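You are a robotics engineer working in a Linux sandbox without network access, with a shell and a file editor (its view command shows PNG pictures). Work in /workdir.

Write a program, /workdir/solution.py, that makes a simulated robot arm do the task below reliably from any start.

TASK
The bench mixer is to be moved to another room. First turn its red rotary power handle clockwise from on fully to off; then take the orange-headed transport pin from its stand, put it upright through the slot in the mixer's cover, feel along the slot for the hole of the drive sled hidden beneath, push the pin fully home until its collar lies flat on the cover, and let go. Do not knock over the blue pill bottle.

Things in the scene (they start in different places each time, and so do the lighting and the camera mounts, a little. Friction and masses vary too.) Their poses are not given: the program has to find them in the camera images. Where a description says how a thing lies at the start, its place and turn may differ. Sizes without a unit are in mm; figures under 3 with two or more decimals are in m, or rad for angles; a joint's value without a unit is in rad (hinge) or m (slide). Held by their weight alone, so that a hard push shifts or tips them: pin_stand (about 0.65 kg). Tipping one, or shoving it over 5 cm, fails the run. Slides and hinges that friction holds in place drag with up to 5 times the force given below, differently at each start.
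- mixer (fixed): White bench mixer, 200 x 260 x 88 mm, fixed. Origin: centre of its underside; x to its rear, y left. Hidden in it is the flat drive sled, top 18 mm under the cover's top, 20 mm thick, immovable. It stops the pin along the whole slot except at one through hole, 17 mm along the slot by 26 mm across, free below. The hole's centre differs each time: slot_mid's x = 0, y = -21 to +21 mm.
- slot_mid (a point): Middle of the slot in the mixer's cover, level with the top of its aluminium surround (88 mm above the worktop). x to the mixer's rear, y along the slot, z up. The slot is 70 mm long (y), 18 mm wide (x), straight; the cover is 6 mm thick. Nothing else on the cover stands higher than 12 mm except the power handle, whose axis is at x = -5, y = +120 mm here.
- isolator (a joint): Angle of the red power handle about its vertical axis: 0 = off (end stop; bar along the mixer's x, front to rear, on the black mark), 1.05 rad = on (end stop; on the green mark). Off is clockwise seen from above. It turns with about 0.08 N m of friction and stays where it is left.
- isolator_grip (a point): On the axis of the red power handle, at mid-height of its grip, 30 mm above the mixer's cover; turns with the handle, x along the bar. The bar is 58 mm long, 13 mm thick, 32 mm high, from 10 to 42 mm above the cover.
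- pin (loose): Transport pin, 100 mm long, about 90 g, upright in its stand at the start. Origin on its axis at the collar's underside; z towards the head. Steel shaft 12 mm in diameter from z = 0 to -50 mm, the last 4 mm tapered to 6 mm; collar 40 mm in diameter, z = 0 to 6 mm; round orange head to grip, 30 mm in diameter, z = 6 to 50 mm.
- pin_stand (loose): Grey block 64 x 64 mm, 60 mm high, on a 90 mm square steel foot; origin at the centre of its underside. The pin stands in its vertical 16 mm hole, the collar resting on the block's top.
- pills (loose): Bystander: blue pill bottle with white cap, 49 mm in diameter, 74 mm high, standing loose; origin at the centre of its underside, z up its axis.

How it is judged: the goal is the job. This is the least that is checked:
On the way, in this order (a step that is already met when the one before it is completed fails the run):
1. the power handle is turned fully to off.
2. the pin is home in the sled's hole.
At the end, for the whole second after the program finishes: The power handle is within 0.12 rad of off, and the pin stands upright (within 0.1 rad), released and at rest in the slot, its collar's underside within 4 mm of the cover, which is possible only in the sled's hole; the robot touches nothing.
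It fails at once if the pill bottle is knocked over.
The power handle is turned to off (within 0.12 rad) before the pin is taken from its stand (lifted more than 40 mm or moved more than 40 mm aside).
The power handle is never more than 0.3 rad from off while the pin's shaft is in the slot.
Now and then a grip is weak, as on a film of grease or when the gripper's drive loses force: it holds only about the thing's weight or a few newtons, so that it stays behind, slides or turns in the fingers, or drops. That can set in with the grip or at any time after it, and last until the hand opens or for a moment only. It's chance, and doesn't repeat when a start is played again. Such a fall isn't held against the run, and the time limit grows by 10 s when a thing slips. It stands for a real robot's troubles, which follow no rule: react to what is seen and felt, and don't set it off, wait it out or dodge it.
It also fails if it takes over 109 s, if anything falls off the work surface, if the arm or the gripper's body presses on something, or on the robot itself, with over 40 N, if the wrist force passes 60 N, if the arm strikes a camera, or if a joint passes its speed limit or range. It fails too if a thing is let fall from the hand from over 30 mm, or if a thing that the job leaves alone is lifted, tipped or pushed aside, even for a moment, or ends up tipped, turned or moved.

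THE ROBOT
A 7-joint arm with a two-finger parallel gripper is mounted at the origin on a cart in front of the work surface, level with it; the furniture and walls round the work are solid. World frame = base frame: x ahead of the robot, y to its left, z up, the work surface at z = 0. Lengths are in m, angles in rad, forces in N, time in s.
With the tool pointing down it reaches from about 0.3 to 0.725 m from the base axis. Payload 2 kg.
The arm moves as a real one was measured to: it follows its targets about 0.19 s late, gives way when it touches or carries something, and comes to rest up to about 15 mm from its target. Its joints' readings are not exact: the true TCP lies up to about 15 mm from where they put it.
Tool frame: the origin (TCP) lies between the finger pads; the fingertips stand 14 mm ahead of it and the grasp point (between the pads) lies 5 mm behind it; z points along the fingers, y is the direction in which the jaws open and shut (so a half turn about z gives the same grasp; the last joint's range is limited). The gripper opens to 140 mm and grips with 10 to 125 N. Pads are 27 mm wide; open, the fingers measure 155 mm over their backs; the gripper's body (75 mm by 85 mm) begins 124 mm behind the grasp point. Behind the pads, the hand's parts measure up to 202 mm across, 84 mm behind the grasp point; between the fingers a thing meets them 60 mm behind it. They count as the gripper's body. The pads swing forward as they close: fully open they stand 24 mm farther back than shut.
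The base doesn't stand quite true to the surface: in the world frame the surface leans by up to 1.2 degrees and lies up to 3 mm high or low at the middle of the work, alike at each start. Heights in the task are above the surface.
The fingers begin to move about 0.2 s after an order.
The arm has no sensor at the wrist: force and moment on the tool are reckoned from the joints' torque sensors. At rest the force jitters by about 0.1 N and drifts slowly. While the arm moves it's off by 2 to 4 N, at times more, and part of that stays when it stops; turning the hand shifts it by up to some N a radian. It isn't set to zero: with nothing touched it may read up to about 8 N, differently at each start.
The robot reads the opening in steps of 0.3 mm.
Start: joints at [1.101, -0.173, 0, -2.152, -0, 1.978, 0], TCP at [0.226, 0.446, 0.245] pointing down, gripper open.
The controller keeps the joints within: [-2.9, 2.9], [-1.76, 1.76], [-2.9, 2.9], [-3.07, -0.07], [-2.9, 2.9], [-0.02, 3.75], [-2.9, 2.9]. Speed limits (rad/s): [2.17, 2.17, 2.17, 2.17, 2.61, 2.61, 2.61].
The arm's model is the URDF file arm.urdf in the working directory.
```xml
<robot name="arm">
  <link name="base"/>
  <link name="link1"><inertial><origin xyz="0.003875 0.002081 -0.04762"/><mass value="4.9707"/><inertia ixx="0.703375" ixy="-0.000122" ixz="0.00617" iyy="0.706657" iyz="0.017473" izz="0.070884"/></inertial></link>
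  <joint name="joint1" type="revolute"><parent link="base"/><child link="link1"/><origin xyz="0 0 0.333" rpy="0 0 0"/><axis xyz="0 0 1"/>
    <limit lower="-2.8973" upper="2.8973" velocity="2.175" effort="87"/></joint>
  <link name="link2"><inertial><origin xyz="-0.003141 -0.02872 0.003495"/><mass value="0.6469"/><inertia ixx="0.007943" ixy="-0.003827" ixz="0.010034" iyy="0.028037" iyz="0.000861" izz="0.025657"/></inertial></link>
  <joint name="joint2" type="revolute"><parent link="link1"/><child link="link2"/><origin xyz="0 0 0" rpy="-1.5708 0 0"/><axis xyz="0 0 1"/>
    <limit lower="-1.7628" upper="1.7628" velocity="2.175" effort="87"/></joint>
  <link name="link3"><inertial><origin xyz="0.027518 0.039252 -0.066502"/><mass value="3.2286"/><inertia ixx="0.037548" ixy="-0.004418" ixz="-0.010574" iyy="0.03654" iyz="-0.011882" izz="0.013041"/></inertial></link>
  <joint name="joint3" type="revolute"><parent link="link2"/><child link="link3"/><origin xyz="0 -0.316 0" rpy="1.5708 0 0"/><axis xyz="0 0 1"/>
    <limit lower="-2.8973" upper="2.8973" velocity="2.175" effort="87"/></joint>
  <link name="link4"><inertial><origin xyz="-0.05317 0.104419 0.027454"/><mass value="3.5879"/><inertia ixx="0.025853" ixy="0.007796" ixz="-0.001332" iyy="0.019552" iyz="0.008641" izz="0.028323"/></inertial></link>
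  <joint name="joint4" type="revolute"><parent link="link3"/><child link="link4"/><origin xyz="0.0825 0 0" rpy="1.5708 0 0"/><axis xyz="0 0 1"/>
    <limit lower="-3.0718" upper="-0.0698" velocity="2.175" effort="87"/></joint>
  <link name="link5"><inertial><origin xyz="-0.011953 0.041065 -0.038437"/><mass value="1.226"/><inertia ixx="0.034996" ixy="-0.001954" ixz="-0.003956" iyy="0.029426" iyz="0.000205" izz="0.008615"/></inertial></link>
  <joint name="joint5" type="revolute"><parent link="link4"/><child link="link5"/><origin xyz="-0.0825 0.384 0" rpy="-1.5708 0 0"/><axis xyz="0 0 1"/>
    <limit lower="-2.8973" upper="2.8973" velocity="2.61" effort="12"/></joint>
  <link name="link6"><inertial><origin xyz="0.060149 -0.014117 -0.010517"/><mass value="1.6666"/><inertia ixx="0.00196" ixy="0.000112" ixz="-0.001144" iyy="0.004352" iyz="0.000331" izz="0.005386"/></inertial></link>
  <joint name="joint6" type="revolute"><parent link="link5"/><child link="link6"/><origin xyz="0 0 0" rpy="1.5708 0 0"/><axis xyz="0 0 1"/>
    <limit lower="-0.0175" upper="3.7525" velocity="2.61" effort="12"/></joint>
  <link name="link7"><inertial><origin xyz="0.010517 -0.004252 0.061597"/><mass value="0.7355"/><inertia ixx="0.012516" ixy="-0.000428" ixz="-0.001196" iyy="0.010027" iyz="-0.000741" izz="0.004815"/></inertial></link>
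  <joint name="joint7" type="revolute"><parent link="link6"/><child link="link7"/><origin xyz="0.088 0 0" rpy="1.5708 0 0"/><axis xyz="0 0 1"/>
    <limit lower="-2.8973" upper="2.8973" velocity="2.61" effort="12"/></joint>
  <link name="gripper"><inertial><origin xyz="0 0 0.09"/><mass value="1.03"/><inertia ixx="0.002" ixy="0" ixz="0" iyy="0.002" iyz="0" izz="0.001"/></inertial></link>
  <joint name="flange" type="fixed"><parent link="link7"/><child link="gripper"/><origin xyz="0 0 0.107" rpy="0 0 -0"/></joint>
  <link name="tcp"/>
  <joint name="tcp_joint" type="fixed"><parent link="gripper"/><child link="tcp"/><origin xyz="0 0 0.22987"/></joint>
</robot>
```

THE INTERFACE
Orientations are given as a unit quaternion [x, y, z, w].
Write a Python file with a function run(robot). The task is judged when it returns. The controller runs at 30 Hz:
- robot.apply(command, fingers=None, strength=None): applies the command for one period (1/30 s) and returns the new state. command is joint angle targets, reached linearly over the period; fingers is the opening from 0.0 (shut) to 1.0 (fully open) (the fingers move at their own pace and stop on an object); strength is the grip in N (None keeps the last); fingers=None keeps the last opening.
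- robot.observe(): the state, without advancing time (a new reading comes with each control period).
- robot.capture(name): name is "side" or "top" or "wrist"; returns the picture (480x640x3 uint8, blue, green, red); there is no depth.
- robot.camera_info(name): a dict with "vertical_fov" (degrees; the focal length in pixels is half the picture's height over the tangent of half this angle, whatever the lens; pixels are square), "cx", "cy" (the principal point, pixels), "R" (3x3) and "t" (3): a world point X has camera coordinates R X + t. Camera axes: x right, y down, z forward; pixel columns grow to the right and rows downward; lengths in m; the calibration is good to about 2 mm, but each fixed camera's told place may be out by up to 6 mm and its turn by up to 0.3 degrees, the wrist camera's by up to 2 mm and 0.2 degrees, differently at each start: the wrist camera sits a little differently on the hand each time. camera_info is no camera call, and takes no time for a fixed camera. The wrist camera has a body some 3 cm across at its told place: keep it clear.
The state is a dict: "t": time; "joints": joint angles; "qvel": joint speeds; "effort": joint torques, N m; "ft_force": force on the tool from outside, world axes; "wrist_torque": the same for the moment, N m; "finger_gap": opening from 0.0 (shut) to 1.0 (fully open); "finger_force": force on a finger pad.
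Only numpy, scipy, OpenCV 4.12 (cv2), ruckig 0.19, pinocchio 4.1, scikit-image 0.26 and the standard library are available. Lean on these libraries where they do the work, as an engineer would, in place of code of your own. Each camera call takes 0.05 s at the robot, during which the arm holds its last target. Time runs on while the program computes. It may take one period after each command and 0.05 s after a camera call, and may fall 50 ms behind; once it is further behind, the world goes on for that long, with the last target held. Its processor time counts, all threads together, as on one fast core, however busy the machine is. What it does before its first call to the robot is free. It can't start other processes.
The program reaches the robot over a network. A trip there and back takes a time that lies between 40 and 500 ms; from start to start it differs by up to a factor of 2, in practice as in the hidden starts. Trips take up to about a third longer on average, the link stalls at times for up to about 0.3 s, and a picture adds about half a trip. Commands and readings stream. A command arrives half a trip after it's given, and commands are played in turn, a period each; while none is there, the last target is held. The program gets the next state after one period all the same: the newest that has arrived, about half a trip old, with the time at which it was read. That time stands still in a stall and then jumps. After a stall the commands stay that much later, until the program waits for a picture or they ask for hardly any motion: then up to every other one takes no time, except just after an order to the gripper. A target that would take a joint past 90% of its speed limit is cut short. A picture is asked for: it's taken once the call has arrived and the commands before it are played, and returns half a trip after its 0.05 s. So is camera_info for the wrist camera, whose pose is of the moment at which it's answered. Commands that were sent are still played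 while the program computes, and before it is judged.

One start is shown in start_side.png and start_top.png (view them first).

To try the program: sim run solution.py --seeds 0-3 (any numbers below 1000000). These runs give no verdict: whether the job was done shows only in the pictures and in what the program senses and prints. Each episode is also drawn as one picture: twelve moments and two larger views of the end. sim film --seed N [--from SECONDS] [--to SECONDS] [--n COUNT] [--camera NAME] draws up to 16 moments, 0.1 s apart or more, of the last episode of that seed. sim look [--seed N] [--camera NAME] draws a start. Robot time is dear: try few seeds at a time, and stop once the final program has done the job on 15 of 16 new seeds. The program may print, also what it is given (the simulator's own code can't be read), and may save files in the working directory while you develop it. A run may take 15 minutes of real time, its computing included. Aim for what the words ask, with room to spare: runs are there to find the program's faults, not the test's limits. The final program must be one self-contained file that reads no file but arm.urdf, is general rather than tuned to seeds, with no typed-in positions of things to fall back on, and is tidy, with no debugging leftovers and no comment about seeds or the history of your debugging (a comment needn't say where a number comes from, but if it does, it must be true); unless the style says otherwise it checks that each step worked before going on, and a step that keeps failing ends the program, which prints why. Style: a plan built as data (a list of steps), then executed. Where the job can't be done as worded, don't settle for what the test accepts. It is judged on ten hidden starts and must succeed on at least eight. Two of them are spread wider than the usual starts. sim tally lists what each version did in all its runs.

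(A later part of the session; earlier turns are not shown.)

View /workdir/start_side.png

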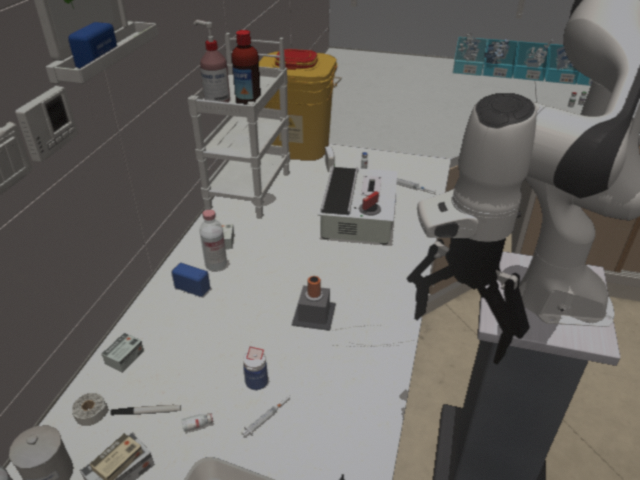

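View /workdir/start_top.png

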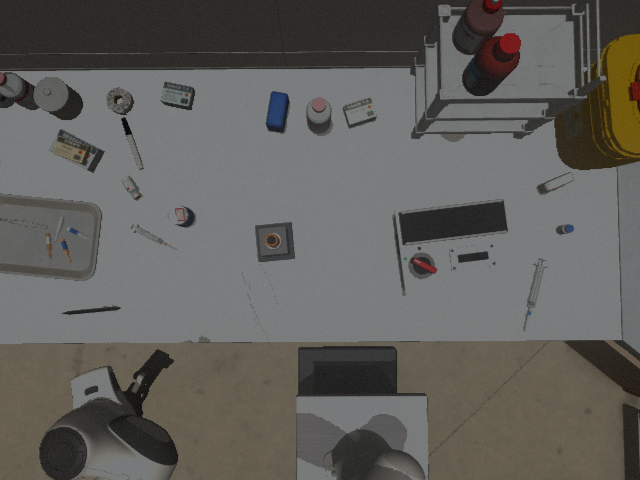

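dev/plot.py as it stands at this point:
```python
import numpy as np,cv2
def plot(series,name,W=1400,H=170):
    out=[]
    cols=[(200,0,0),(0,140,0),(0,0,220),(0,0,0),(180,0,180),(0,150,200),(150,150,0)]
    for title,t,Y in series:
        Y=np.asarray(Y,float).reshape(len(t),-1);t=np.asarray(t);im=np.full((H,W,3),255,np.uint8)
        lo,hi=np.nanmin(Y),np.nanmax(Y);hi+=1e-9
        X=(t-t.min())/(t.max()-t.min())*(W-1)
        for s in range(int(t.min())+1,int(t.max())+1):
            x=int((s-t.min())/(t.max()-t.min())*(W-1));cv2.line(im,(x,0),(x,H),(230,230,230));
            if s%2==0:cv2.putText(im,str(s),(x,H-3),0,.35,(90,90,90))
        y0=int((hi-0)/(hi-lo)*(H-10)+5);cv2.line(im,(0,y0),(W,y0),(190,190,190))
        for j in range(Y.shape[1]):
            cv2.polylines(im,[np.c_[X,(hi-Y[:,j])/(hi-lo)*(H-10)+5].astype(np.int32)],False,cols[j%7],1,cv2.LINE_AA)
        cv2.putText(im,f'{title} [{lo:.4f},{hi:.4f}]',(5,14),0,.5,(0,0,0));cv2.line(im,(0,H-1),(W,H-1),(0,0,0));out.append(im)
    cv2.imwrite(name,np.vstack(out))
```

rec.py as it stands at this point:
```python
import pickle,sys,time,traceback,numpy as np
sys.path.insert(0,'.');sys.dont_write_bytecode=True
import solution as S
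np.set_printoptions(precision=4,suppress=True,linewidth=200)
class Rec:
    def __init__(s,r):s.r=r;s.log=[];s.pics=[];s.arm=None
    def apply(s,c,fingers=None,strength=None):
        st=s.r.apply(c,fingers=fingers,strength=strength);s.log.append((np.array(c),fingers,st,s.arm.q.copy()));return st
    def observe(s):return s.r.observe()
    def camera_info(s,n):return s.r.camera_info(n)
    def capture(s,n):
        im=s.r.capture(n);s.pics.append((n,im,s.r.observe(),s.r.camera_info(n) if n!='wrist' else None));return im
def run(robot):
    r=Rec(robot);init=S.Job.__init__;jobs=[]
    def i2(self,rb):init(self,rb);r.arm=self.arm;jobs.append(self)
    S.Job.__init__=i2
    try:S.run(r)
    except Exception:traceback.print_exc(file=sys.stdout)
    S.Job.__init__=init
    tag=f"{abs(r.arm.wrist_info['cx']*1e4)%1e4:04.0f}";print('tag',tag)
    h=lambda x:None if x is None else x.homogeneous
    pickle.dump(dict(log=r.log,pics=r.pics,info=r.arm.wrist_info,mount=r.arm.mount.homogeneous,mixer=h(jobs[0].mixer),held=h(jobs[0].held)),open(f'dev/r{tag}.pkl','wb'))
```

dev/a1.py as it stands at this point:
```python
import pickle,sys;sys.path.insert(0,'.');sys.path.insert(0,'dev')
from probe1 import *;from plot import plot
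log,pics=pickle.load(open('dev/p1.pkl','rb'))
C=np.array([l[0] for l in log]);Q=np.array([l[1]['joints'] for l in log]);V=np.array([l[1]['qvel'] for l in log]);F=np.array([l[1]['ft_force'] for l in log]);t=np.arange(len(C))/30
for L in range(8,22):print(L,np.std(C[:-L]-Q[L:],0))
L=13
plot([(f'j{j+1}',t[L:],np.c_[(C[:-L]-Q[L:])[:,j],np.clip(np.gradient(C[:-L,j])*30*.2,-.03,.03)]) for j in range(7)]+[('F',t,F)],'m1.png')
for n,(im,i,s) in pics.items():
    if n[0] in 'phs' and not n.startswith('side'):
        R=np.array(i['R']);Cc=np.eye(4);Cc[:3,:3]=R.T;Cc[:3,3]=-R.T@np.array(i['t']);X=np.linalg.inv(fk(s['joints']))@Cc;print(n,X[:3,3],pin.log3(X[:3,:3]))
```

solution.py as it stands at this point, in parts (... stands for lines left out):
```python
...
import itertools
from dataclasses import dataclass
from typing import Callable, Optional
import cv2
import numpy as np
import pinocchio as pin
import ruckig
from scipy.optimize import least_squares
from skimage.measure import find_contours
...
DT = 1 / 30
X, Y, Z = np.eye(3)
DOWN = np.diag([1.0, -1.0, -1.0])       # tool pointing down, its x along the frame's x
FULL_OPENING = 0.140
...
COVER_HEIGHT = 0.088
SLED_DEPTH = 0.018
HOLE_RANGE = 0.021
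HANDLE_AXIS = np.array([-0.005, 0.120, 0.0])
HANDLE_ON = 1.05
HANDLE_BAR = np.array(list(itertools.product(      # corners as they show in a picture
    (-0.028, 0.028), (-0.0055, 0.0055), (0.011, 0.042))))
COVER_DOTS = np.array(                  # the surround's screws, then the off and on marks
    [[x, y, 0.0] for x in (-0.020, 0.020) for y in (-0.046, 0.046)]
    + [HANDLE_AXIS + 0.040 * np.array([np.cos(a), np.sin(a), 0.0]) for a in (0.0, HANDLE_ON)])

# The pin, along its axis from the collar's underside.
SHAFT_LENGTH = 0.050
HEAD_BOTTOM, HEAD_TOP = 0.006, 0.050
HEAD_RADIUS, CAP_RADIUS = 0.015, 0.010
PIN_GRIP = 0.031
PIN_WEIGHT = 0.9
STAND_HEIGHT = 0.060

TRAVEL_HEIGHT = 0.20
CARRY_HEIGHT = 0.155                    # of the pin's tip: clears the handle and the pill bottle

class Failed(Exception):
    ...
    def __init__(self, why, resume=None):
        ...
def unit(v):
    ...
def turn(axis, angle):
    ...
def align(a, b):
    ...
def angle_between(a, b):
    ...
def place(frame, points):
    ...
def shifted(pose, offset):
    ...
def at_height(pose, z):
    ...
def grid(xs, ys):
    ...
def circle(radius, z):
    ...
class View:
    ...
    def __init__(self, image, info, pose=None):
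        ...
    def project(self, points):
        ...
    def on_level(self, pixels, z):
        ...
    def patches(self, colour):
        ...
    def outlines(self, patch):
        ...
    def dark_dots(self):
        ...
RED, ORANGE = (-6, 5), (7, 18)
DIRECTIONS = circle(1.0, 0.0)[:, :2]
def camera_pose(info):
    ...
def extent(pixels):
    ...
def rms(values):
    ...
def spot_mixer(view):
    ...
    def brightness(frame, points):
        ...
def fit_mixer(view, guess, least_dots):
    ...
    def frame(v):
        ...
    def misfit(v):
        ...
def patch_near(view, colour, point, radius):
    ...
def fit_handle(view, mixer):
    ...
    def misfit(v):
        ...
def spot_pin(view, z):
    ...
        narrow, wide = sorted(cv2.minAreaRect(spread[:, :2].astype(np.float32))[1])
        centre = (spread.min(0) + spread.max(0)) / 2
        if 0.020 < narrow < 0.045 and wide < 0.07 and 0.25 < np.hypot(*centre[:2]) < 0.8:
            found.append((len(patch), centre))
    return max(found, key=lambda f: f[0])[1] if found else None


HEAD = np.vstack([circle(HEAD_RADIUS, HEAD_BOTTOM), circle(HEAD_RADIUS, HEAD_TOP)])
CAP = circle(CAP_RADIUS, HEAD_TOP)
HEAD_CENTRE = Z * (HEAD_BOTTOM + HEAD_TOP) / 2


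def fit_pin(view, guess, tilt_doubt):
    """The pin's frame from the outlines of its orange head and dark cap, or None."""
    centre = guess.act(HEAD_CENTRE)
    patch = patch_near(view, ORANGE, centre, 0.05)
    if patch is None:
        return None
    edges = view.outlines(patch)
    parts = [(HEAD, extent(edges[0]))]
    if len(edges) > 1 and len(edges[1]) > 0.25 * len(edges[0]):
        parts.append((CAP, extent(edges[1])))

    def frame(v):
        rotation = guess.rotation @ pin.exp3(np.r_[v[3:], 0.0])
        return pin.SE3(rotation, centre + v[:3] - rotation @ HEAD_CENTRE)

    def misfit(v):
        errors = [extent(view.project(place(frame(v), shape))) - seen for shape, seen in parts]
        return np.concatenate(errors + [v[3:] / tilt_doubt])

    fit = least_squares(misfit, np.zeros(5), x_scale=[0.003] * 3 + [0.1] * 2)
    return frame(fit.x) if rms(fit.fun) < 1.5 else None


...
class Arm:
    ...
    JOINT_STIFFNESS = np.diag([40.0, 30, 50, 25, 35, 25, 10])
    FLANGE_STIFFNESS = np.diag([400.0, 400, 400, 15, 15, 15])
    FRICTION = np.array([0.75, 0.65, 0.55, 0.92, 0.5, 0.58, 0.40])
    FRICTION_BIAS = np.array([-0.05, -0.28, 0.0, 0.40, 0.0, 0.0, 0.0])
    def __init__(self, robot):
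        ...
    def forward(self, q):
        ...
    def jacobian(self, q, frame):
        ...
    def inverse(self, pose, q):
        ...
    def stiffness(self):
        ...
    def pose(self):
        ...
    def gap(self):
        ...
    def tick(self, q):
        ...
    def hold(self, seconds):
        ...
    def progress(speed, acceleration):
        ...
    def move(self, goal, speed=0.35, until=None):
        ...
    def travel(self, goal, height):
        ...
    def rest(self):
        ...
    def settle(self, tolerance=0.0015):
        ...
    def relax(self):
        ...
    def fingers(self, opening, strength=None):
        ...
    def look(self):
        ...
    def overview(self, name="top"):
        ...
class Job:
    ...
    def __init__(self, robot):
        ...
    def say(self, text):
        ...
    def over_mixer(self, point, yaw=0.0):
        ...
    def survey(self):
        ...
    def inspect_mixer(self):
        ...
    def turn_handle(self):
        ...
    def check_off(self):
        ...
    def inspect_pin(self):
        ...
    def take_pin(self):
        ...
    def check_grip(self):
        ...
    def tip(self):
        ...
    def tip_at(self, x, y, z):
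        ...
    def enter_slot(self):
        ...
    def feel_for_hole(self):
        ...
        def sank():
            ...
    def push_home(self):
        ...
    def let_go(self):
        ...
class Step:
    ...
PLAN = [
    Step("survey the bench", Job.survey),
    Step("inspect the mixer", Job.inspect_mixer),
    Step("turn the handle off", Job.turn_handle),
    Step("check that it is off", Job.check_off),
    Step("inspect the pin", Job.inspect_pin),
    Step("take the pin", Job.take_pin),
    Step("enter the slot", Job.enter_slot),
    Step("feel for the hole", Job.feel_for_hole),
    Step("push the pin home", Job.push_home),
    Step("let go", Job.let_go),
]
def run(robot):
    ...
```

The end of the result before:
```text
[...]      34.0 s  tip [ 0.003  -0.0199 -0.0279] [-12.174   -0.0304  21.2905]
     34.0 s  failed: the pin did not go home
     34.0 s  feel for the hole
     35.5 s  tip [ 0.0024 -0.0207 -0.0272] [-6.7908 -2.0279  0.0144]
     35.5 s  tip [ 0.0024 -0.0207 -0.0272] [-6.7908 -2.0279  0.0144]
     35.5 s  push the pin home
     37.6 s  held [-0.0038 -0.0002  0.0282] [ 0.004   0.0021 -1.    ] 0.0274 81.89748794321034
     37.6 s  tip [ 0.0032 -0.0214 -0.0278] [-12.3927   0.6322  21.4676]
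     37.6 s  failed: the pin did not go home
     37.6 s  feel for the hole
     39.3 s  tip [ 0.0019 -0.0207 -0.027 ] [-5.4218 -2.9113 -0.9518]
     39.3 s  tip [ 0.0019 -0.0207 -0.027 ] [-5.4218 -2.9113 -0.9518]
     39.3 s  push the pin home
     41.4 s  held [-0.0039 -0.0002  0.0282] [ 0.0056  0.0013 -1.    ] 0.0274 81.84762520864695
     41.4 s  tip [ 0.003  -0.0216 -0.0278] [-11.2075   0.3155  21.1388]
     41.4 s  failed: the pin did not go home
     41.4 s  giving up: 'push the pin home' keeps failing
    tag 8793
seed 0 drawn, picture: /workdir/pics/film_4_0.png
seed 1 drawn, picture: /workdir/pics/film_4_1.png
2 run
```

```bash
cd /workdir; sed -i "s/abs(r.arm.wrist_info\['cx'\]\*1e4)%1e4/abs(r.arm.mount.translation[0]*1e7)%1e4/" rec.py; cat > dev/load.py <<'E'
import pickle,sys,time;sys.path.insert(0,'.');sys.path.insert(0,'dev')
from solution import *
import solution as S
from plot import plot
np.set_printoptions(precision=4,suppress=True,linewidth=200)
_m=pin.buildModelFromUrdf('arm.urdf');_d=_m.createData()
def fk(q):
    pin.framesForwardKinematics(_m,_d,np.array(q));return _d.oMf[_m.getFrameId('tcp')].copy()
def load(tag):
    D=pickle.load(open(f'dev/r{tag}.pkl','rb'));M=pin.SE3(D['mount'])
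    D['V']=[View(im,D['info'],fk(s['joints'])*M) if n=='wrist' else View(im,i) for n,im,s,i in D['pics']];return D
def sheet(D,name,idx=None,c=3):
    I=[]
    for k,v in enumerate(D['V']):
        if idx is None or k in idx:
            im=cv2.convertScaleAbs(v.image,alpha=1.4);cv2.putText(im,f"{k} t={D['pics'][k][2]['t']:.1f}",(5,20),0,.7,(0,255,0));I.append(im)
    while len(I)%c:I.append(I[0]*0)
    cv2.imwrite(name,np.vstack([np.hstack(I[i:i+c]) for i in range(0,len(I),c)]))
E
cat > dev/t2.py <<'E'
from load import *
D=load('8793');sheet(D,'m1.png',range(1,7))
log,pics=pickle.load(open('dev/p1.pkl','rb'))
V=[View(*pics[n][:2]) for n in ['p1','p2']]
E=[[extent(e) for e in v.outlines(patch_near(v,ORANGE,np.array([.54,.37,.09]),.05))[:2]] for v in V]
def mis(w,b):
    H=np.vstack([circle(w[3],.05-w[4]),circle(w[3],.05)])+w[:3];C=circle(w[5],.05)+w[:3]
    return np.concatenate([np.r_[extent(v.project(H))+b-e[0],extent(v.project(C))-b-e[1]] for v,e in zip(V,E)])
for b in (-1,-.5,0,.5):
    r=least_squares(mis,[.54,.37,.06,.015,.044,.01],args=(b,));print(b,r.x,rms(r.fun))
im=pics['p2'][0];print(im[270:276,303:316].mean(0).round().T);print(im[298:312,325:330].mean(1).round().T);print(im[248:262,325:330].mean(1).round().T)
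E
python3 dev/t2.py
```

View /workdir/m1.png

```text
-1 [0.5456 0.3696 0.0403 0.0169 0.0455 0.0093] 0.3872631727633041
-0.5 [0.5455 0.3696 0.0406 0.0164 0.0453 0.0098] 0.3668663968303786
0 [0.5454 0.3696 0.0408 0.0159 0.0451 0.0102] 0.35498193789489263
0.5 [0.5453 0.3696 0.041  0.0154 0.0449 0.0107] 0.35251050424189795
[[42. 48. 55. 57. 57. 53. 36. 18. 12.  6.  9.  5.  8.]
 [43. 49. 56. 56. 56. 54. 45. 38. 37. 36. 37. 36. 36.]
 [42. 47. 54. 54. 55. 59. 64. 70. 74. 74. 75. 75. 76.]]
[[ 17.  19.  20.  17.  11.  16.  22.  65. 109. 133. 140. 139. 140. 141.]
 [ 16.  18.  25.  48.  71.  80.  81.  96. 122. 138. 144. 143. 144. 145.]
 [ 14.  19.  43.  97. 139. 153. 151. 149. 143. 141. 143. 142. 143. 144.]]
[[56. 59. 54. 58. 59. 58. 52. 33. 15. 10. 10.  5.  2.  8.]
 [55. 59. 56. 58. 59. 59. 54. 46. 40. 38. 38. 36. 31. 36.]
 [53. 56. 53. 56. 57. 57. 60. 69. 74. 76. 75. 75. 72. 74.]]
```

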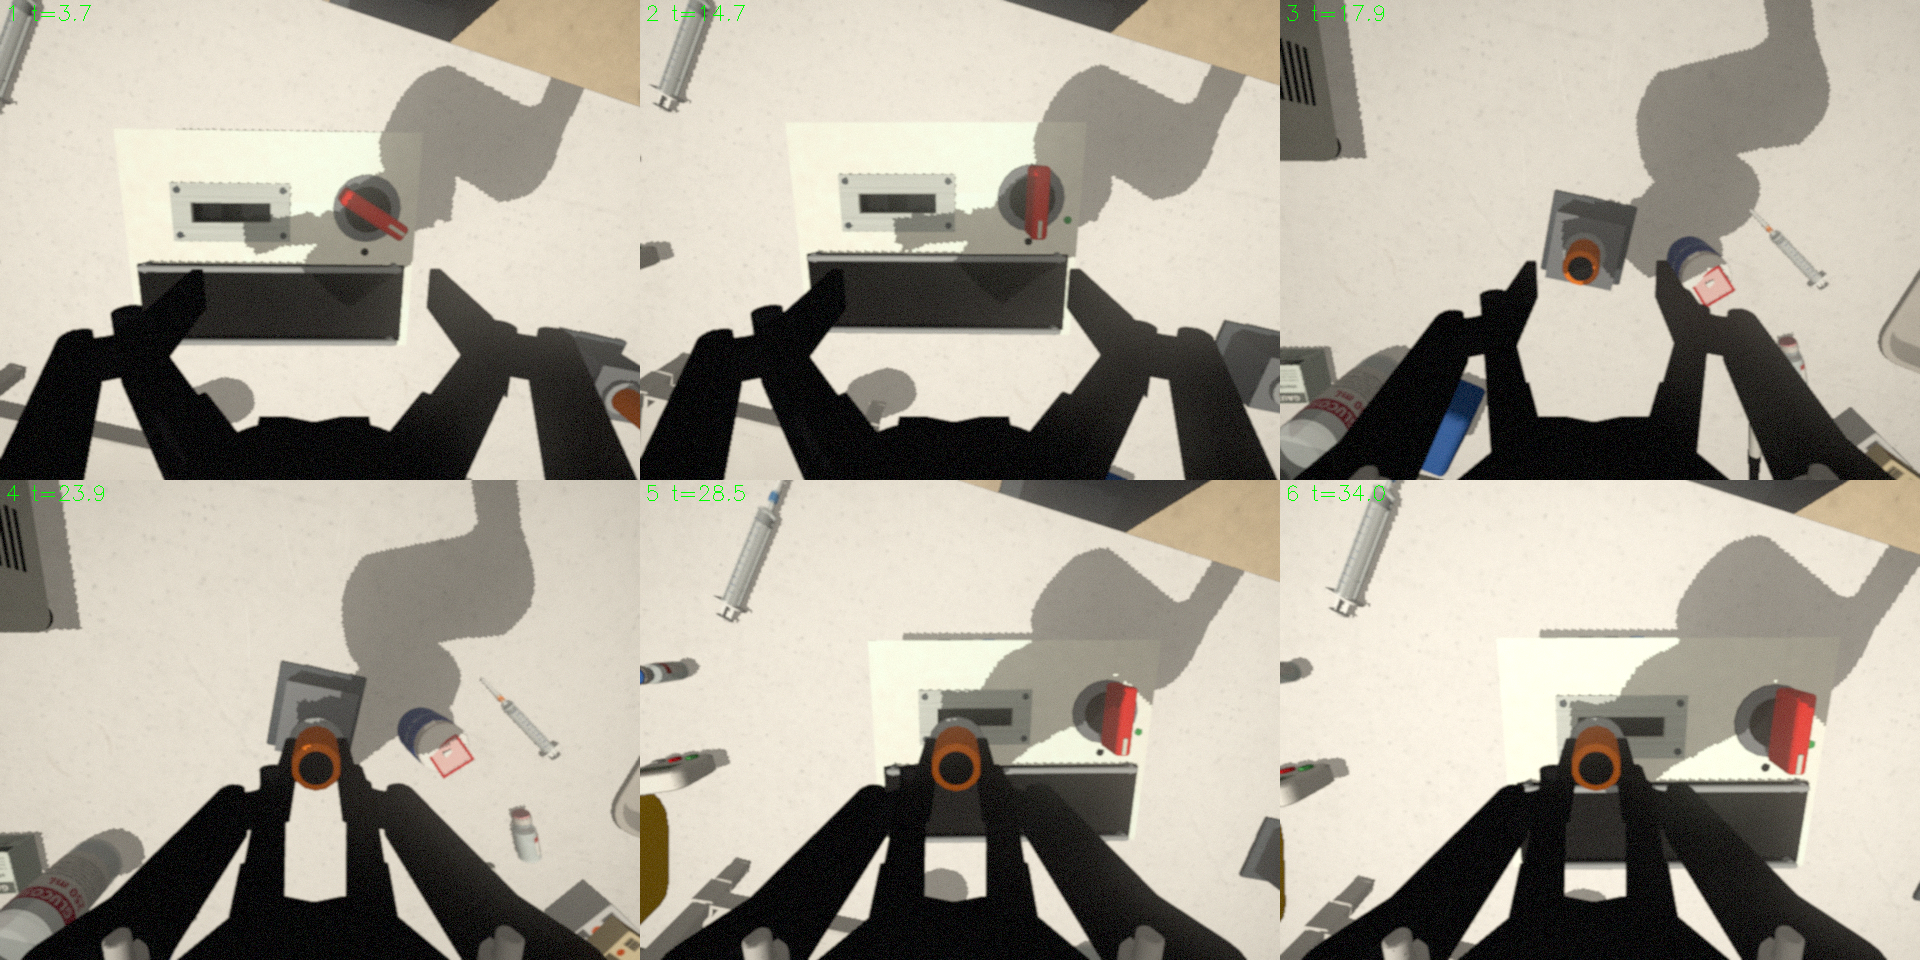

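```bash
cd /workdir; cat > dev/t3.py <<'E'
from load import *
from scipy.ndimage import map_coordinates
D=load('8793');M=pin.SE3(D['mixer']);out=[]
for k in (1,2,6):
    v=D['V'][k];f=fit_mixer(v,M,3);print(k,f and (f.translation,pin.rpy.matrixToRpy(f.rotation)));f=f or M
    X_,Y_=np.meshgrid(np.arange(-80,70,1/3)/1000,np.arange(-120,180,1/3)/1000,indexing='ij')
    uv=v.project(place(f,np.stack([X_,Y_,X_*0],-1))).astype(np.float32);im=cv2.remap(v.image,uv,None,cv2.INTER_CUBIC)
    for a in list(COVER_DOTS*1000)+[(0,0),(-5,120),(9,35),(-9,-35),(9,-35),(-9,35)]+[(x,y) for x in(-70,-60,0) for y in (-100,-95,160,165)]:cv2.circle(im,(round((a[1]+120)*3),round((a[0]+80)*3)),1,(0,0,255),-1)
    out.append(im)
v=D['V'][6];im=cv2.resize(cv2.convertScaleAbs(v.image[215:330,260:375],alpha=2),(900,900),interpolation=cv2.INTER_CUBIC)
T=fk(D['pics'][6][2]['joints']);P=T*pin.SE3(D['held'])
for p in v.project(np.vstack([place(P,np.vstack([HEAD,CAP,circle(.02,.006)])),place(T,[[-.0135,y,.014] for y in(-.014,.014)])])):cv2.circle(im,tuple(np.round((p-[260,215]+.5)*900/115-.5).astype(int)),2,(0,255,0),-1)
cv2.imwrite('m1.png',np.hstack([np.vstack(out[:2]),im]))
L=D['log'];t=np.array([l[2]['t'] for l in L]);Q=np.array([l[2]['joints'] for l in L])
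E
python3 dev/t3.py
```

View /workdir/m1.png

```text
1 (array([ 0.5076, -0.1704,  0.0967]), array([-0.0247, -0.0014,  0.2526]))
2 (array([ 0.5082, -0.1708,  0.0961]), array([-0.0179, -0.0028,  0.2536]))
6 (array([ 0.5063, -0.1715,  0.0962]), array([-0.038 ,  0.0036,  0.2514]))
```

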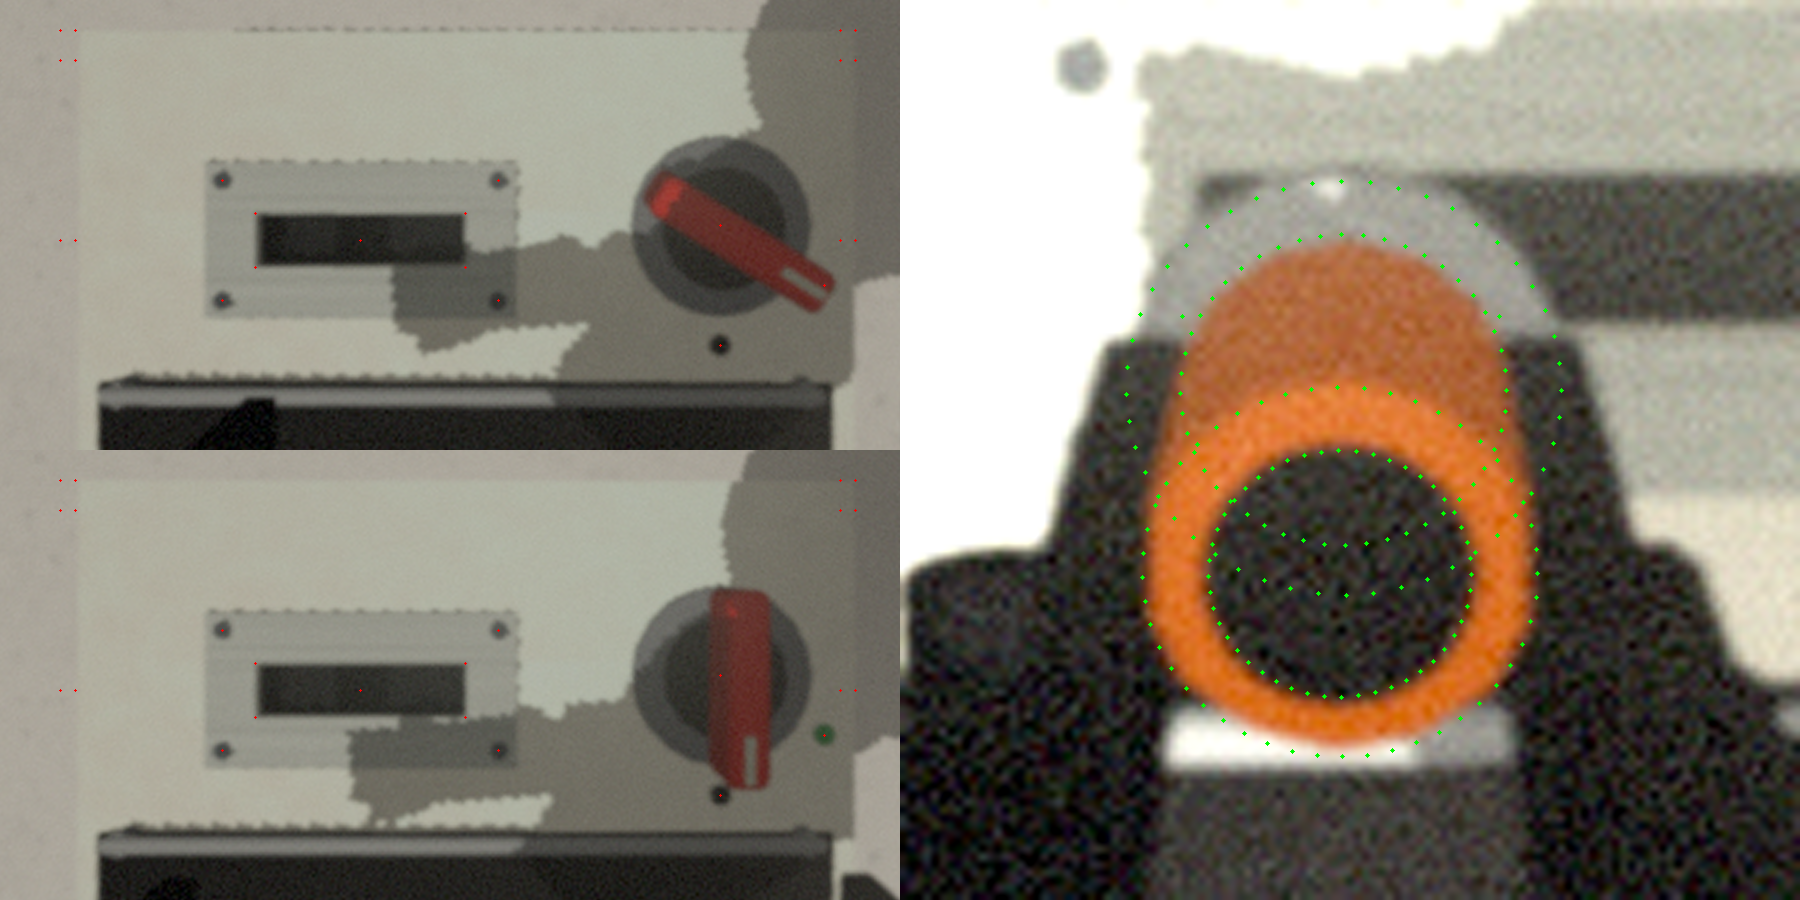

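```bash
cd /workdir; cat > probe2.py <<'E'
import sys;sys.path.insert(0,'.')
import rec,solution as S,numpy as np
from solution import *
def touch(j,pose,name):
    a=j.arm;a.opening=0;a.travel(shifted(pose,.035*Z),.2);a.settle();a.look()
    for dz in (.02,.008,.002,-.004,-.010):
        a.move(shifted(pose,dz*Z),.03);a.rest();print(name,dz,a.pose().translation-pose.translation,a.state['ft_force'])
    a.look();a.move(shifted(pose,.05*Z))
def exp(j):
    a=j.arm
    touch(j,j.over_mixer([-.035,0,.014]),'cover')
    j.inspect_pin();P=j.pin;R=j.mixer.rotation@DOWN
    for o in ([0,.07,.1],[0,-.07,.1],[.07,0,.1],[-.03,0,.16],[0,0,.07],[0,0,.045]):
        a.move(pin.SE3(R,P.translation+o));f=fit_pin(a.look(),P,.02);print(o,f and (f.translation,f.rotation[:,2]))
    a.move(pin.SE3(R,P.translation+[0,0,.11]))
    touch(j,pin.SE3(R,P.act(.064*Z)),'pin')
S.PLAN[2:]=[Step('exp',exp)]
run=rec.run
E
sim run probe2.py --seeds 0
```

```text
seed 0: ran (46.21 s, 0.06 s of it while the program computed)
  peaks (forces smoothed over 0.04 s; joint_speed as a share of its limit): {'wrist_N': 15.38, 'joint_speed': 0.41}
  printed:
      0.1 s  survey the bench
      0.5 s  inspect the mixer
      4.3 s  handle at 0.90 rad [ 0.5215 -0.2633  0.0974] [-0.0254 -0.0064 -0.3063]
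      4.3 s  exp
    cover 0.02 [ 0.0012 -0.0002  0.0219] [ 8.2537 -4.8962 -1.3916]
    cover 0.008 [ 0.001  -0.0003  0.0092] [ 9.9202 -5.4437 -2.5213]
    cover 0.002 [ 0.0008 -0.0004  0.0031] [10.6946 -5.8056 -2.1843]
    cover -0.004 [ 0.0009 -0.0005 -0.0017] [ 9.011  -4.9943 -0.5484]
    cover -0.01 [ 0.0009 -0.0005 -0.0018] [ 7.9973 -4.6478  2.9185]
     21.2 s  pin [0.5408 0.3669 0.0523] [-0.0008 -0.0009  1.    ]
    [0, 0.07, 0.1] None
    [0, -0.07, 0.1] (array([0.5406, 0.3694, 0.0527]), array([-0.0076,  0.0174,  0.9998]))
    [0.07, 0, 0.1] (array([0.5366, 0.3667, 0.0541]), array([-0.0171,  0.0046,  0.9998]))
    [-0.03, 0, 0.16] (array([0.5416, 0.3653, 0.0463]), array([ 0.011 , -0.0081,  0.9999]))
    [0, 0, 0.07] (array([0.5389, 0.3673, 0.0555]), array([-0.0084, -0.0015,  1.    ]))
    [0, 0, 0.045] (array([0.5382, 0.3677, 0.0575]), array([-0.0119,  0.0002,  0.9999]))
    pin 0.02 [ 0.0004 -0.0004  0.0213] [ 9.079  -6.0458 -2.9512]
    pin 0.008 [0.0011 0.0001 0.0141] [ 7.6958 -5.519   1.9541]
    pin 0.002 [0.0011 0.0002 0.014 ] [ 7.263  -5.4544  4.4966]
    pin -0.004 [0.0012 0.0003 0.0139] [ 6.2442 -5.8567  8.4636]
    pin -0.01 [0.0013 0.0003 0.0138] [ 5.3551 -6.5513 12.516 ]
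     44.6 s  done
    tag 6420
seed 0 drawn, picture: /workdir/pics/film_5_0.png
1 run
```

```bash
cd /workdir; cat > dev/t4.py <<'E'
from load import *
D=load('6420');V=D['V'][4:11];g=np.array([.535,.367,.09]);out=[]
for v in V:
    p=patch_near(v,ORANGE,g,.05);ed=v.outlines(p);e=[extent(x) for x in ed[:2]]
    def geo(w):return np.vstack([circle(w[2],.006),circle(w[2],.05-w[3]),circle(w[2]-w[3],.05)])+[w[0],w[1],.066],circle(w[4],.05)+[w[0],w[1],.066]
    def mis(w):
        H,C=geo(w);return np.r_[extent(v.project(H))-e[0],extent(v.project(C))-e[1]]
    r=least_squares(mis,[.54,.37,.015,.001,.01],x_scale=.001);print(r.x*1000,rms(r.fun),np.linalg.norm(g-v.pose.translation))
    c=np.round(v.project(g)).astype(int)-45;s=5;im=cv2.resize(cv2.convertScaleAbs(v.image[c[1]:c[1]+90,c[0]:c[0]+90],alpha=2),None,fx=s,fy=s,interpolation=cv2.INTER_CUBIC)
    for p in v.project(np.vstack([HEAD,CAP,circle(.02,.006)])[::2]+[r.x[0],r.x[1],.066]):cv2.circle(im,tuple(np.round((p-c+.5)*s-.5).astype(int)),1,(0,255,0),-1)
    out.append(im)
out.append(im*0);cv2.imwrite('m1.png',np.vstack([np.hstack(out[:4]),np.hstack(out[4:])]))
E
python3 dev/t4.py
```

View /workdir/m1.png

```text
[536.7204 368.3676  14.3878   1.2582   9.3373] 0.4319789802590005 0.2894581243941181
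Traceback (most recent call last):
  File "/workdir/dev/t4.py", line 8, in <module>
    r=least_squares(mis,[.54,.37,.015,.001,.01],x_scale=.001);print(r.x*1000,rms(r.fun),np.linalg.norm(g-v.pose.translation))
  File "/workdir/dev/t4.py", line 7, in mis
    H,C=geo(w);return np.r_[extent(v.project(H))-e[0],extent(v.project(C))-e[1]]
                                                                           ~^^^
IndexError: list index out of range
```

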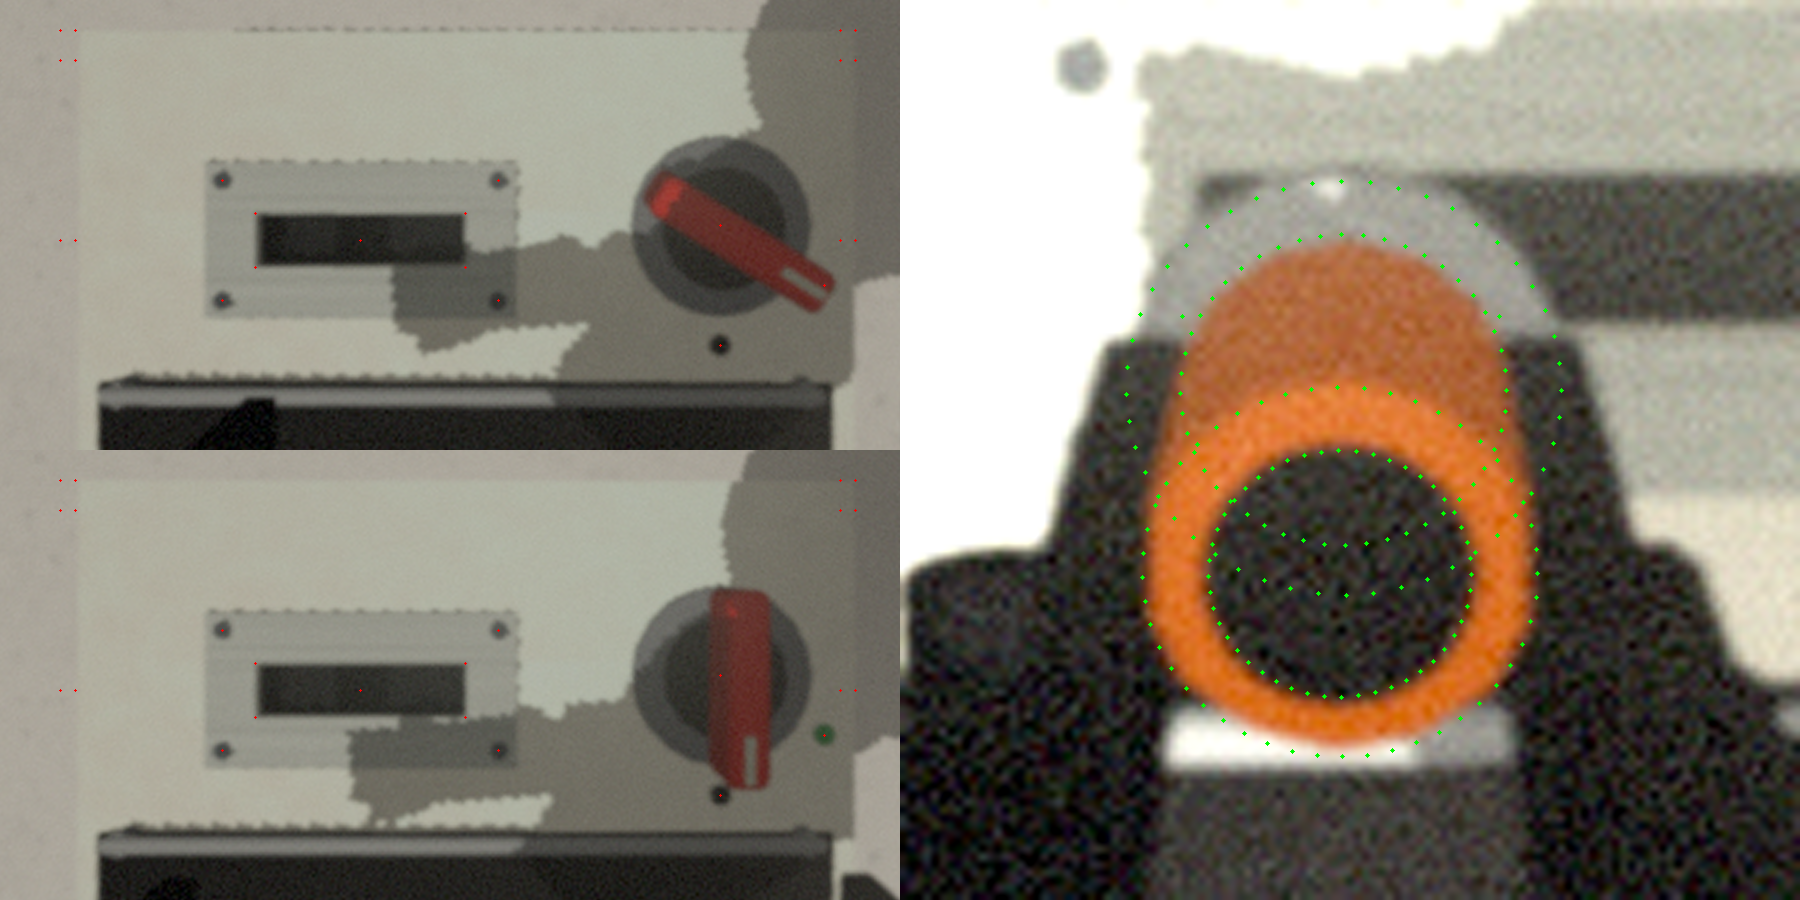

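```bash
cd /workdir; sed -i 's/    def geo(w)/    if len(e)<2:out.append(np.zeros((450,450,3),np.uint8));continue\n    def geo(w)/' dev/t4.py; python3 dev/t4.py
```

View /workdir/m1.png

```text
[536.7204 368.3676  14.3878   1.2582   9.3373] 0.4319789802590005 0.2894581243941181
[536.7847 367.8377  14.2995   0.3666   9.3337] 0.40155003688211144 0.27989968896872325
[535.7995 368.3969  13.8784  -0.7419   9.302 ] 0.2366475958059969 0.27255237445318975
[535.7564 366.9976  14.33     0.6431   9.082 ] 0.25645462940708 0.3466876426015653
[535.4899 368.5138  14.366    1.1217   9.4527] 0.5352095051866921 0.2499409820063206
[534.9173 368.7431  14.3546   1.2416   9.606 ] 0.5761379234999958 0.22627123523431933
```

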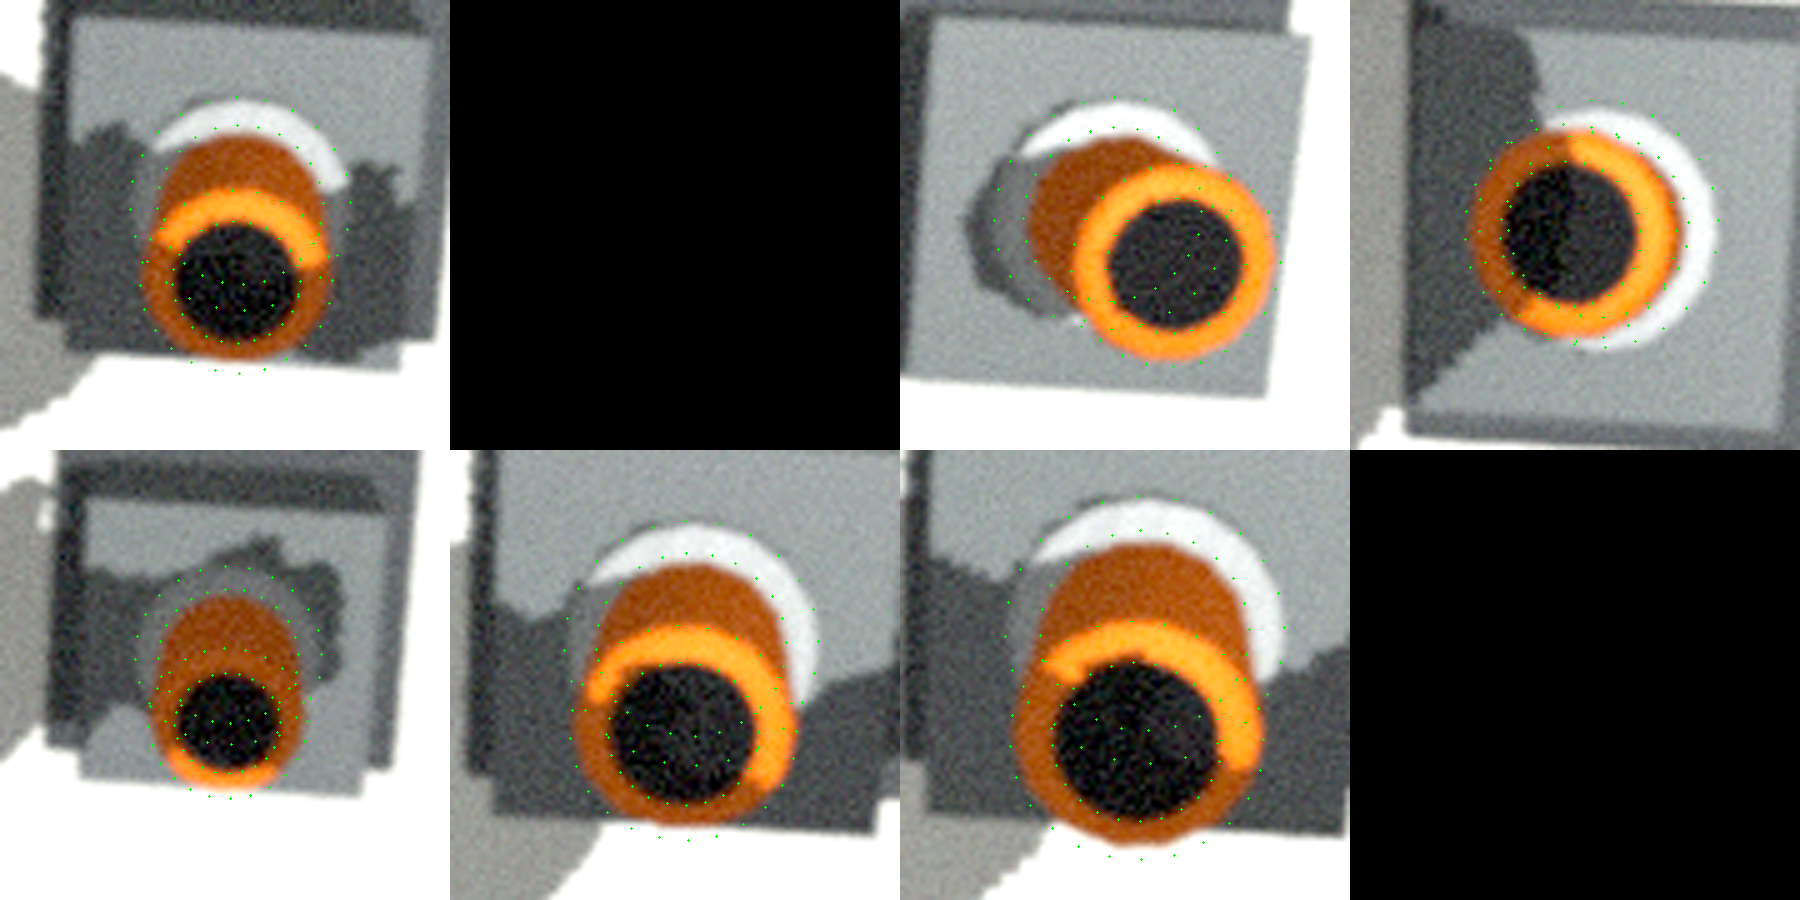

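```bash
cd /workdir; cat > dev/t5.py <<'E'
from load import *
D=load('6420');D1=load('8793');log,pics=pickle.load(open('dev/p1.pkl','rb'))
items=[(v,np.array([.535,.367,.066]),Z) for v in [D['V'][k] for k in (4,6,7,8,9,10)]+[View(*pics[n][:2]) for n in ['p1','p2']]]
for k in (4,5,6):
    T=fk(D1['pics'][k][2]['joints']);items.append((D1['V'][k],T.act(np.array([-.007,0,.0195])),-T.rotation[:,2]))
E=[[extent(x) for x in v.outlines(patch_near(v,ORANGE,p+.03*a,.05))[:2]] for v,p,a in items]
def mis(w,free):
    r,z0,z1,rc,zc,b,bc=w[:7]*[1,1,1,1,1,free*1000,free*1000];o=[]
    for i,((v,p,a),e) in enumerate(zip(items,E)):
        F=pin.SE3(align(Z,a),p+np.r_[w[7+2*i:9+2*i],0])
        o+= [extent(v.project(place(F,np.vstack([circle(r,z0),circle(r,z1)]))))-b-e[0],extent(v.project(place(F,circle(rc,zc))))-bc-e[1]]
    return np.concatenate(o+[[(zc-.0505)*3000]])
for free in (0,1):
    r=least_squares(mis,np.r_[.015,.006,.05,.01,.05,0,0,np.zeros(2*len(items))],x_scale=.001,args=(free,));print(r.x[:7]*1000,rms(r.fun))
    R,z0,z1,rc,zc=r.x[:5]
    if not free:
        S.HEAD=np.vstack([circle(R,z0),circle(R,z1)]);S.CAP=circle(rc,zc)
        for v,p,a in items:
            f=fit_pin(v,pin.SE3(align(Z,a),p),.03);print((f.translation-p)*1000,f.rotation[:,2]-a)
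E
python3 dev/t5.py
```

```text
[ 14.7629  11.7424  48.9511   9.3921  50.6482 333.5421 344.8637] 0.2881166080801471
[ 1.7161  1.4142 -1.0961] [-0.0015 -0.0005 -0.    ]
[ 2.273   0.0801 -1.2774] [-0.0093  0.0185 -0.0002]
[ 1.6458  0.4237 -2.23  ] [-0.018   0.0141 -0.0003]
[ 1.1067  0.0431 -4.0489] [ 0.014  -0.0081 -0.0001]
[ 0.5517  1.6981 -0.0068] [-0.0103 -0.0005 -0.0001]
[-0.3309  1.9803  0.9996] [-0.0128  0.0019 -0.0001]
[ 2.3826  1.393  -1.2401] [ 0.0079  0.0048 -0.    ]
[ 0.1912  1.9125 -0.4888] [ 0.0082  0.0048 -0.    ]
[-0.7046 -0.0846  1.4229] [-0.0046 -0.0003  0.    ]
[-0.709  -0.006   1.3204] [-0.0041 -0.0008 -0.    ]
[-0.8555  0.0835  0.602 ] [ 0.0049 -0.0016  0.0001]
[14.8936 11.5065 48.7822 10.0146 50.5336  0.1656  0.9068] 0.2660541005801897
```

```bash
cd /workdir; python3 - <<'E'
s=open('solution.py').read()
s=s.replace("""HEAD = np.vstack([circle(HEAD_RADIUS, HEAD_BOTTOM), circle(HEAD_RADIUS, HEAD_TOP)])
CAP = circle(CAP_RADIUS, HEAD_TOP)
HEAD_CENTRE = Z * (HEAD_BOTTOM + HEAD_TOP) / 2
""","""# The pin's orange head and its dark cap, as they show in a picture.
HEAD = np.vstack([circle(0.0148, 0.0115), circle(0.0148, 0.0488)])
CAP = circle(0.010, 0.0505)
CAP_BLUR = 0.9                          # pixels that the cap loses to the orange round it
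HEAD_CENTRE = 0.030 * Z
""")
s=s.replace("HEAD_BOTTOM, HEAD_TOP = 0.006, 0.050\nHEAD_RADIUS, CAP_RADIUS = 0.015, 0.010\n","")
s=s.replace("extent(edges[1])))","extent(edges[1]) + CAP_BLUR))")
open('solution.py','w').write(s)
E
sim run rec.py --seeds 2-4
```

```text
seed 2: ran (48.23 s, 0.07 s of it while the program computed)
  peaks (forces smoothed over 0.04 s; joint_speed as a share of its limit): {'wrist_N': 10.8, 'joint_speed': 0.44}
  printed:
      0.2 s  survey the bench
      0.8 s  inspect the mixer
      4.7 s  handle at 0.95 rad [ 0.5734 -0.2676  0.0958] [-0.0212 -0.0045 -0.2644]
      4.7 s  turn the handle off
     10.2 s  handle grip 0.0022 0.0112 42.19358146190643
     12.7 s  turned [-0.0032  0.0018 -0.0341] [ 0.616 -0.046  1.113]
     14.4 s  check that it is off
     16.7 s  handle at -0.00 rad [ 0.5737 -0.2678  0.0957] [-0.0276 -0.0069 -0.2656]
     16.7 s  inspect the pin
     20.8 s  pin [0.4219 0.41   0.064 ] [-0.0018 -0.012   0.9999]
     20.8 s  take the pin
     25.6 s  pin grip 0.0290 22.8268763422966
     27.6 s  held [-0.0032 -0.0018  0.0277] [ 0.0016  0.0007 -1.    ] 0.0290 22.69647181034088
     27.6 s  enter the slot
     33.0 s  held [-0.0036 -0.0018  0.0259] [-0.004  -0.0009 -1.    ] 0.0290 22.681655287742615
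     33.0 s  mixer [ 0.5734 -0.2692  0.0955] [-0.0322 -0.0053 -0.2645]
     35.8 s  tip [ 0.0001 -0.0201  0.0054]
     37.2 s  tip [-0.0005 -0.02   -0.0125]
     37.2 s  feel for the hole
     38.5 s  tip [ 0.0022 -0.0206 -0.0204] [-2.4978 -2.5017  0.2593]
     41.5 s  tip [ 0.005   0.0058 -0.024 ] [-2.3357 -4.5806 -4.882 ]
     41.5 s  push the pin home
     43.8 s  held [-0.0064 -0.002   0.0204] [ 0.0355  0.0038 -0.9994] 0.0290 22.6901158480905
     43.8 s  tip [-0.0051  0.009  -0.0501] [-3.4391 -0.7186 -0.8004]
     43.8 s  let go
     46.7 s  final [-0.0011  0.0079 -0.0041] [ 0.0057 -0.0141  0.9999]
     46.7 s  done
    tag 6457
seed 3: ran (43.48 s, 0.07 s of it while the program computed)
  peaks (forces smoothed over 0.04 s; joint_speed as a share of its limit): {'wrist_N': 6.34, 'joint_speed': 0.44}
  printed:
      0.1 s  survey the bench
      0.6 s  inspect the mixer
      4.4 s  handle at 0.90 rad [ 0.5887 -0.306   0.0976] [-0.0278  0.0085  0.0298]
      4.4 s  turn the handle off
      9.5 s  handle grip 0.0022 0.0112 40.40642559528351
     11.8 s  turned [-0.0034  0.0014 -0.034 ] [0.6576 1.3417 0.9879]
     13.4 s  check that it is off
     15.6 s  handle at -0.01 rad [ 0.589  -0.3059  0.0974] [-0.0322 -0.0088  0.0309]
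     15.6 s  inspect the pin
     19.1 s  pin [0.6017 0.2682 0.0684] [0.0015 0.0038 1.    ]
     19.1 s  take the pin
     23.4 s  pin grip 0.0264 79.16049912571907
     25.3 s  held [-0.0018 -0.0013  0.0334] [ 0.0067 -0.0017 -1.    ] 0.0264 79.04832154512405
     25.3 s  enter the slot
     30.2 s  held [-0.002  -0.0014  0.0319] [ 0.0031 -0.0025 -1.    ] 0.0264 78.99765908718109
     32.6 s  tip [ 0.0002 -0.0189  0.005 ]
     33.9 s  tip [-0.0007 -0.0186 -0.0128]
     33.9 s  feel for the hole
     35.1 s  tip [ 0.0001 -0.0191 -0.0193] [ 0.888  -0.3586  5.0344]
     37.1 s  tip [-0.     -0.0044 -0.0237] [ 3.1839 -1.4101 -0.0379]
     37.1 s  push the pin home
     39.5 s  held [-0.002  -0.0014  0.0327] [ 0.0088 -0.0018 -1.    ] 0.0264 79.63295415043831
     39.5 s  tip [-0.0009 -0.005  -0.0513] [2.2641 0.0938 7.2257]
     39.5 s  let go
     42.1 s  final [ 0.     -0.0065 -0.0006] [ 0.0242 -0.0058  0.9997]
     42.1 s  done
    tag 6434
seed 4: ran (41.18 s, 0.06 s of it while the program computed)
  peaks (forces smoothed over 0.04 s; joint_speed as a share of its limit): {'wrist_N': 8.78, 'joint_speed': 0.45}
  printed:
      0.1 s  survey the bench
      0.5 s  inspect the mixer
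      3.8 s  handle at 1.02 rad [ 0.6045 -0.0326  0.0939] [-0.0175 -0.0066 -0.2675]
      3.8 s  turn the handle off
      8.2 s  handle grip 0.0031 0.0115 41.387611627578735
     10.7 s  turned [ 0.0038  0.0033 -0.0345] [0.7955 0.9478 0.7835]
     12.3 s  check that it is off
     14.5 s  handle at -0.01 rad [ 0.6046 -0.033   0.0926] [-0.0225 -0.014  -0.2674]
     14.5 s  inspect the pin
     17.5 s  pin [0.521  0.2931 0.0646] [-0.0055 -0.0021  1.    ]
     17.5 s  take the pin
     21.9 s  pin grip 0.0267 79.50864225625992
     23.7 s  held [-0.0025 -0.0014  0.0317] [ 0.0075 -0.0008 -1.    ] 0.0267 79.26746875047684
     23.7 s  enter the slot
     27.9 s  held [-0.0028 -0.0015  0.0303] [ 0.0045  0.0002 -1.    ] 0.0267 79.24624890089035
     27.9 s  mixer [ 0.6047 -0.0341  0.0939] [-0.0279 -0.0093 -0.2677]
     30.2 s  tip [-0.     -0.0196  0.0048]
     31.6 s  tip [-0.0005 -0.0202 -0.0129]
     31.6 s  feel for the hole
     32.8 s  tip [ 0.0008 -0.0208 -0.0193] [-6.2104  6.0663  2.4884]
     34.9 s  tip [-0.0025 -0.0056 -0.0251] [-2.8848  3.9619 -3.8705]
     34.9 s  push the pin home
     37.0 s  held [-0.0029 -0.0015  0.0309] [ 0.0112  0.0006 -0.9999] 0.0267 79.92020219564438
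     37.0 s  tip [ 0.0006 -0.0061 -0.0513] [-4.8948  6.7922  6.3657]
     37.0 s  let go
     39.8 s  final [ 0.0027 -0.0068 -0.0023] [ 0.0033 -0.0169  0.9999]
     39.8 s  done
    tag 6404
seed 2 drawn, picture: /workdir/pics/film_8_2.png
seed 3 drawn, picture: /workdir/pics/film_8_3.png
seed 4 drawn, picture: /workdir/pics/film_8_4.png
3 run
```

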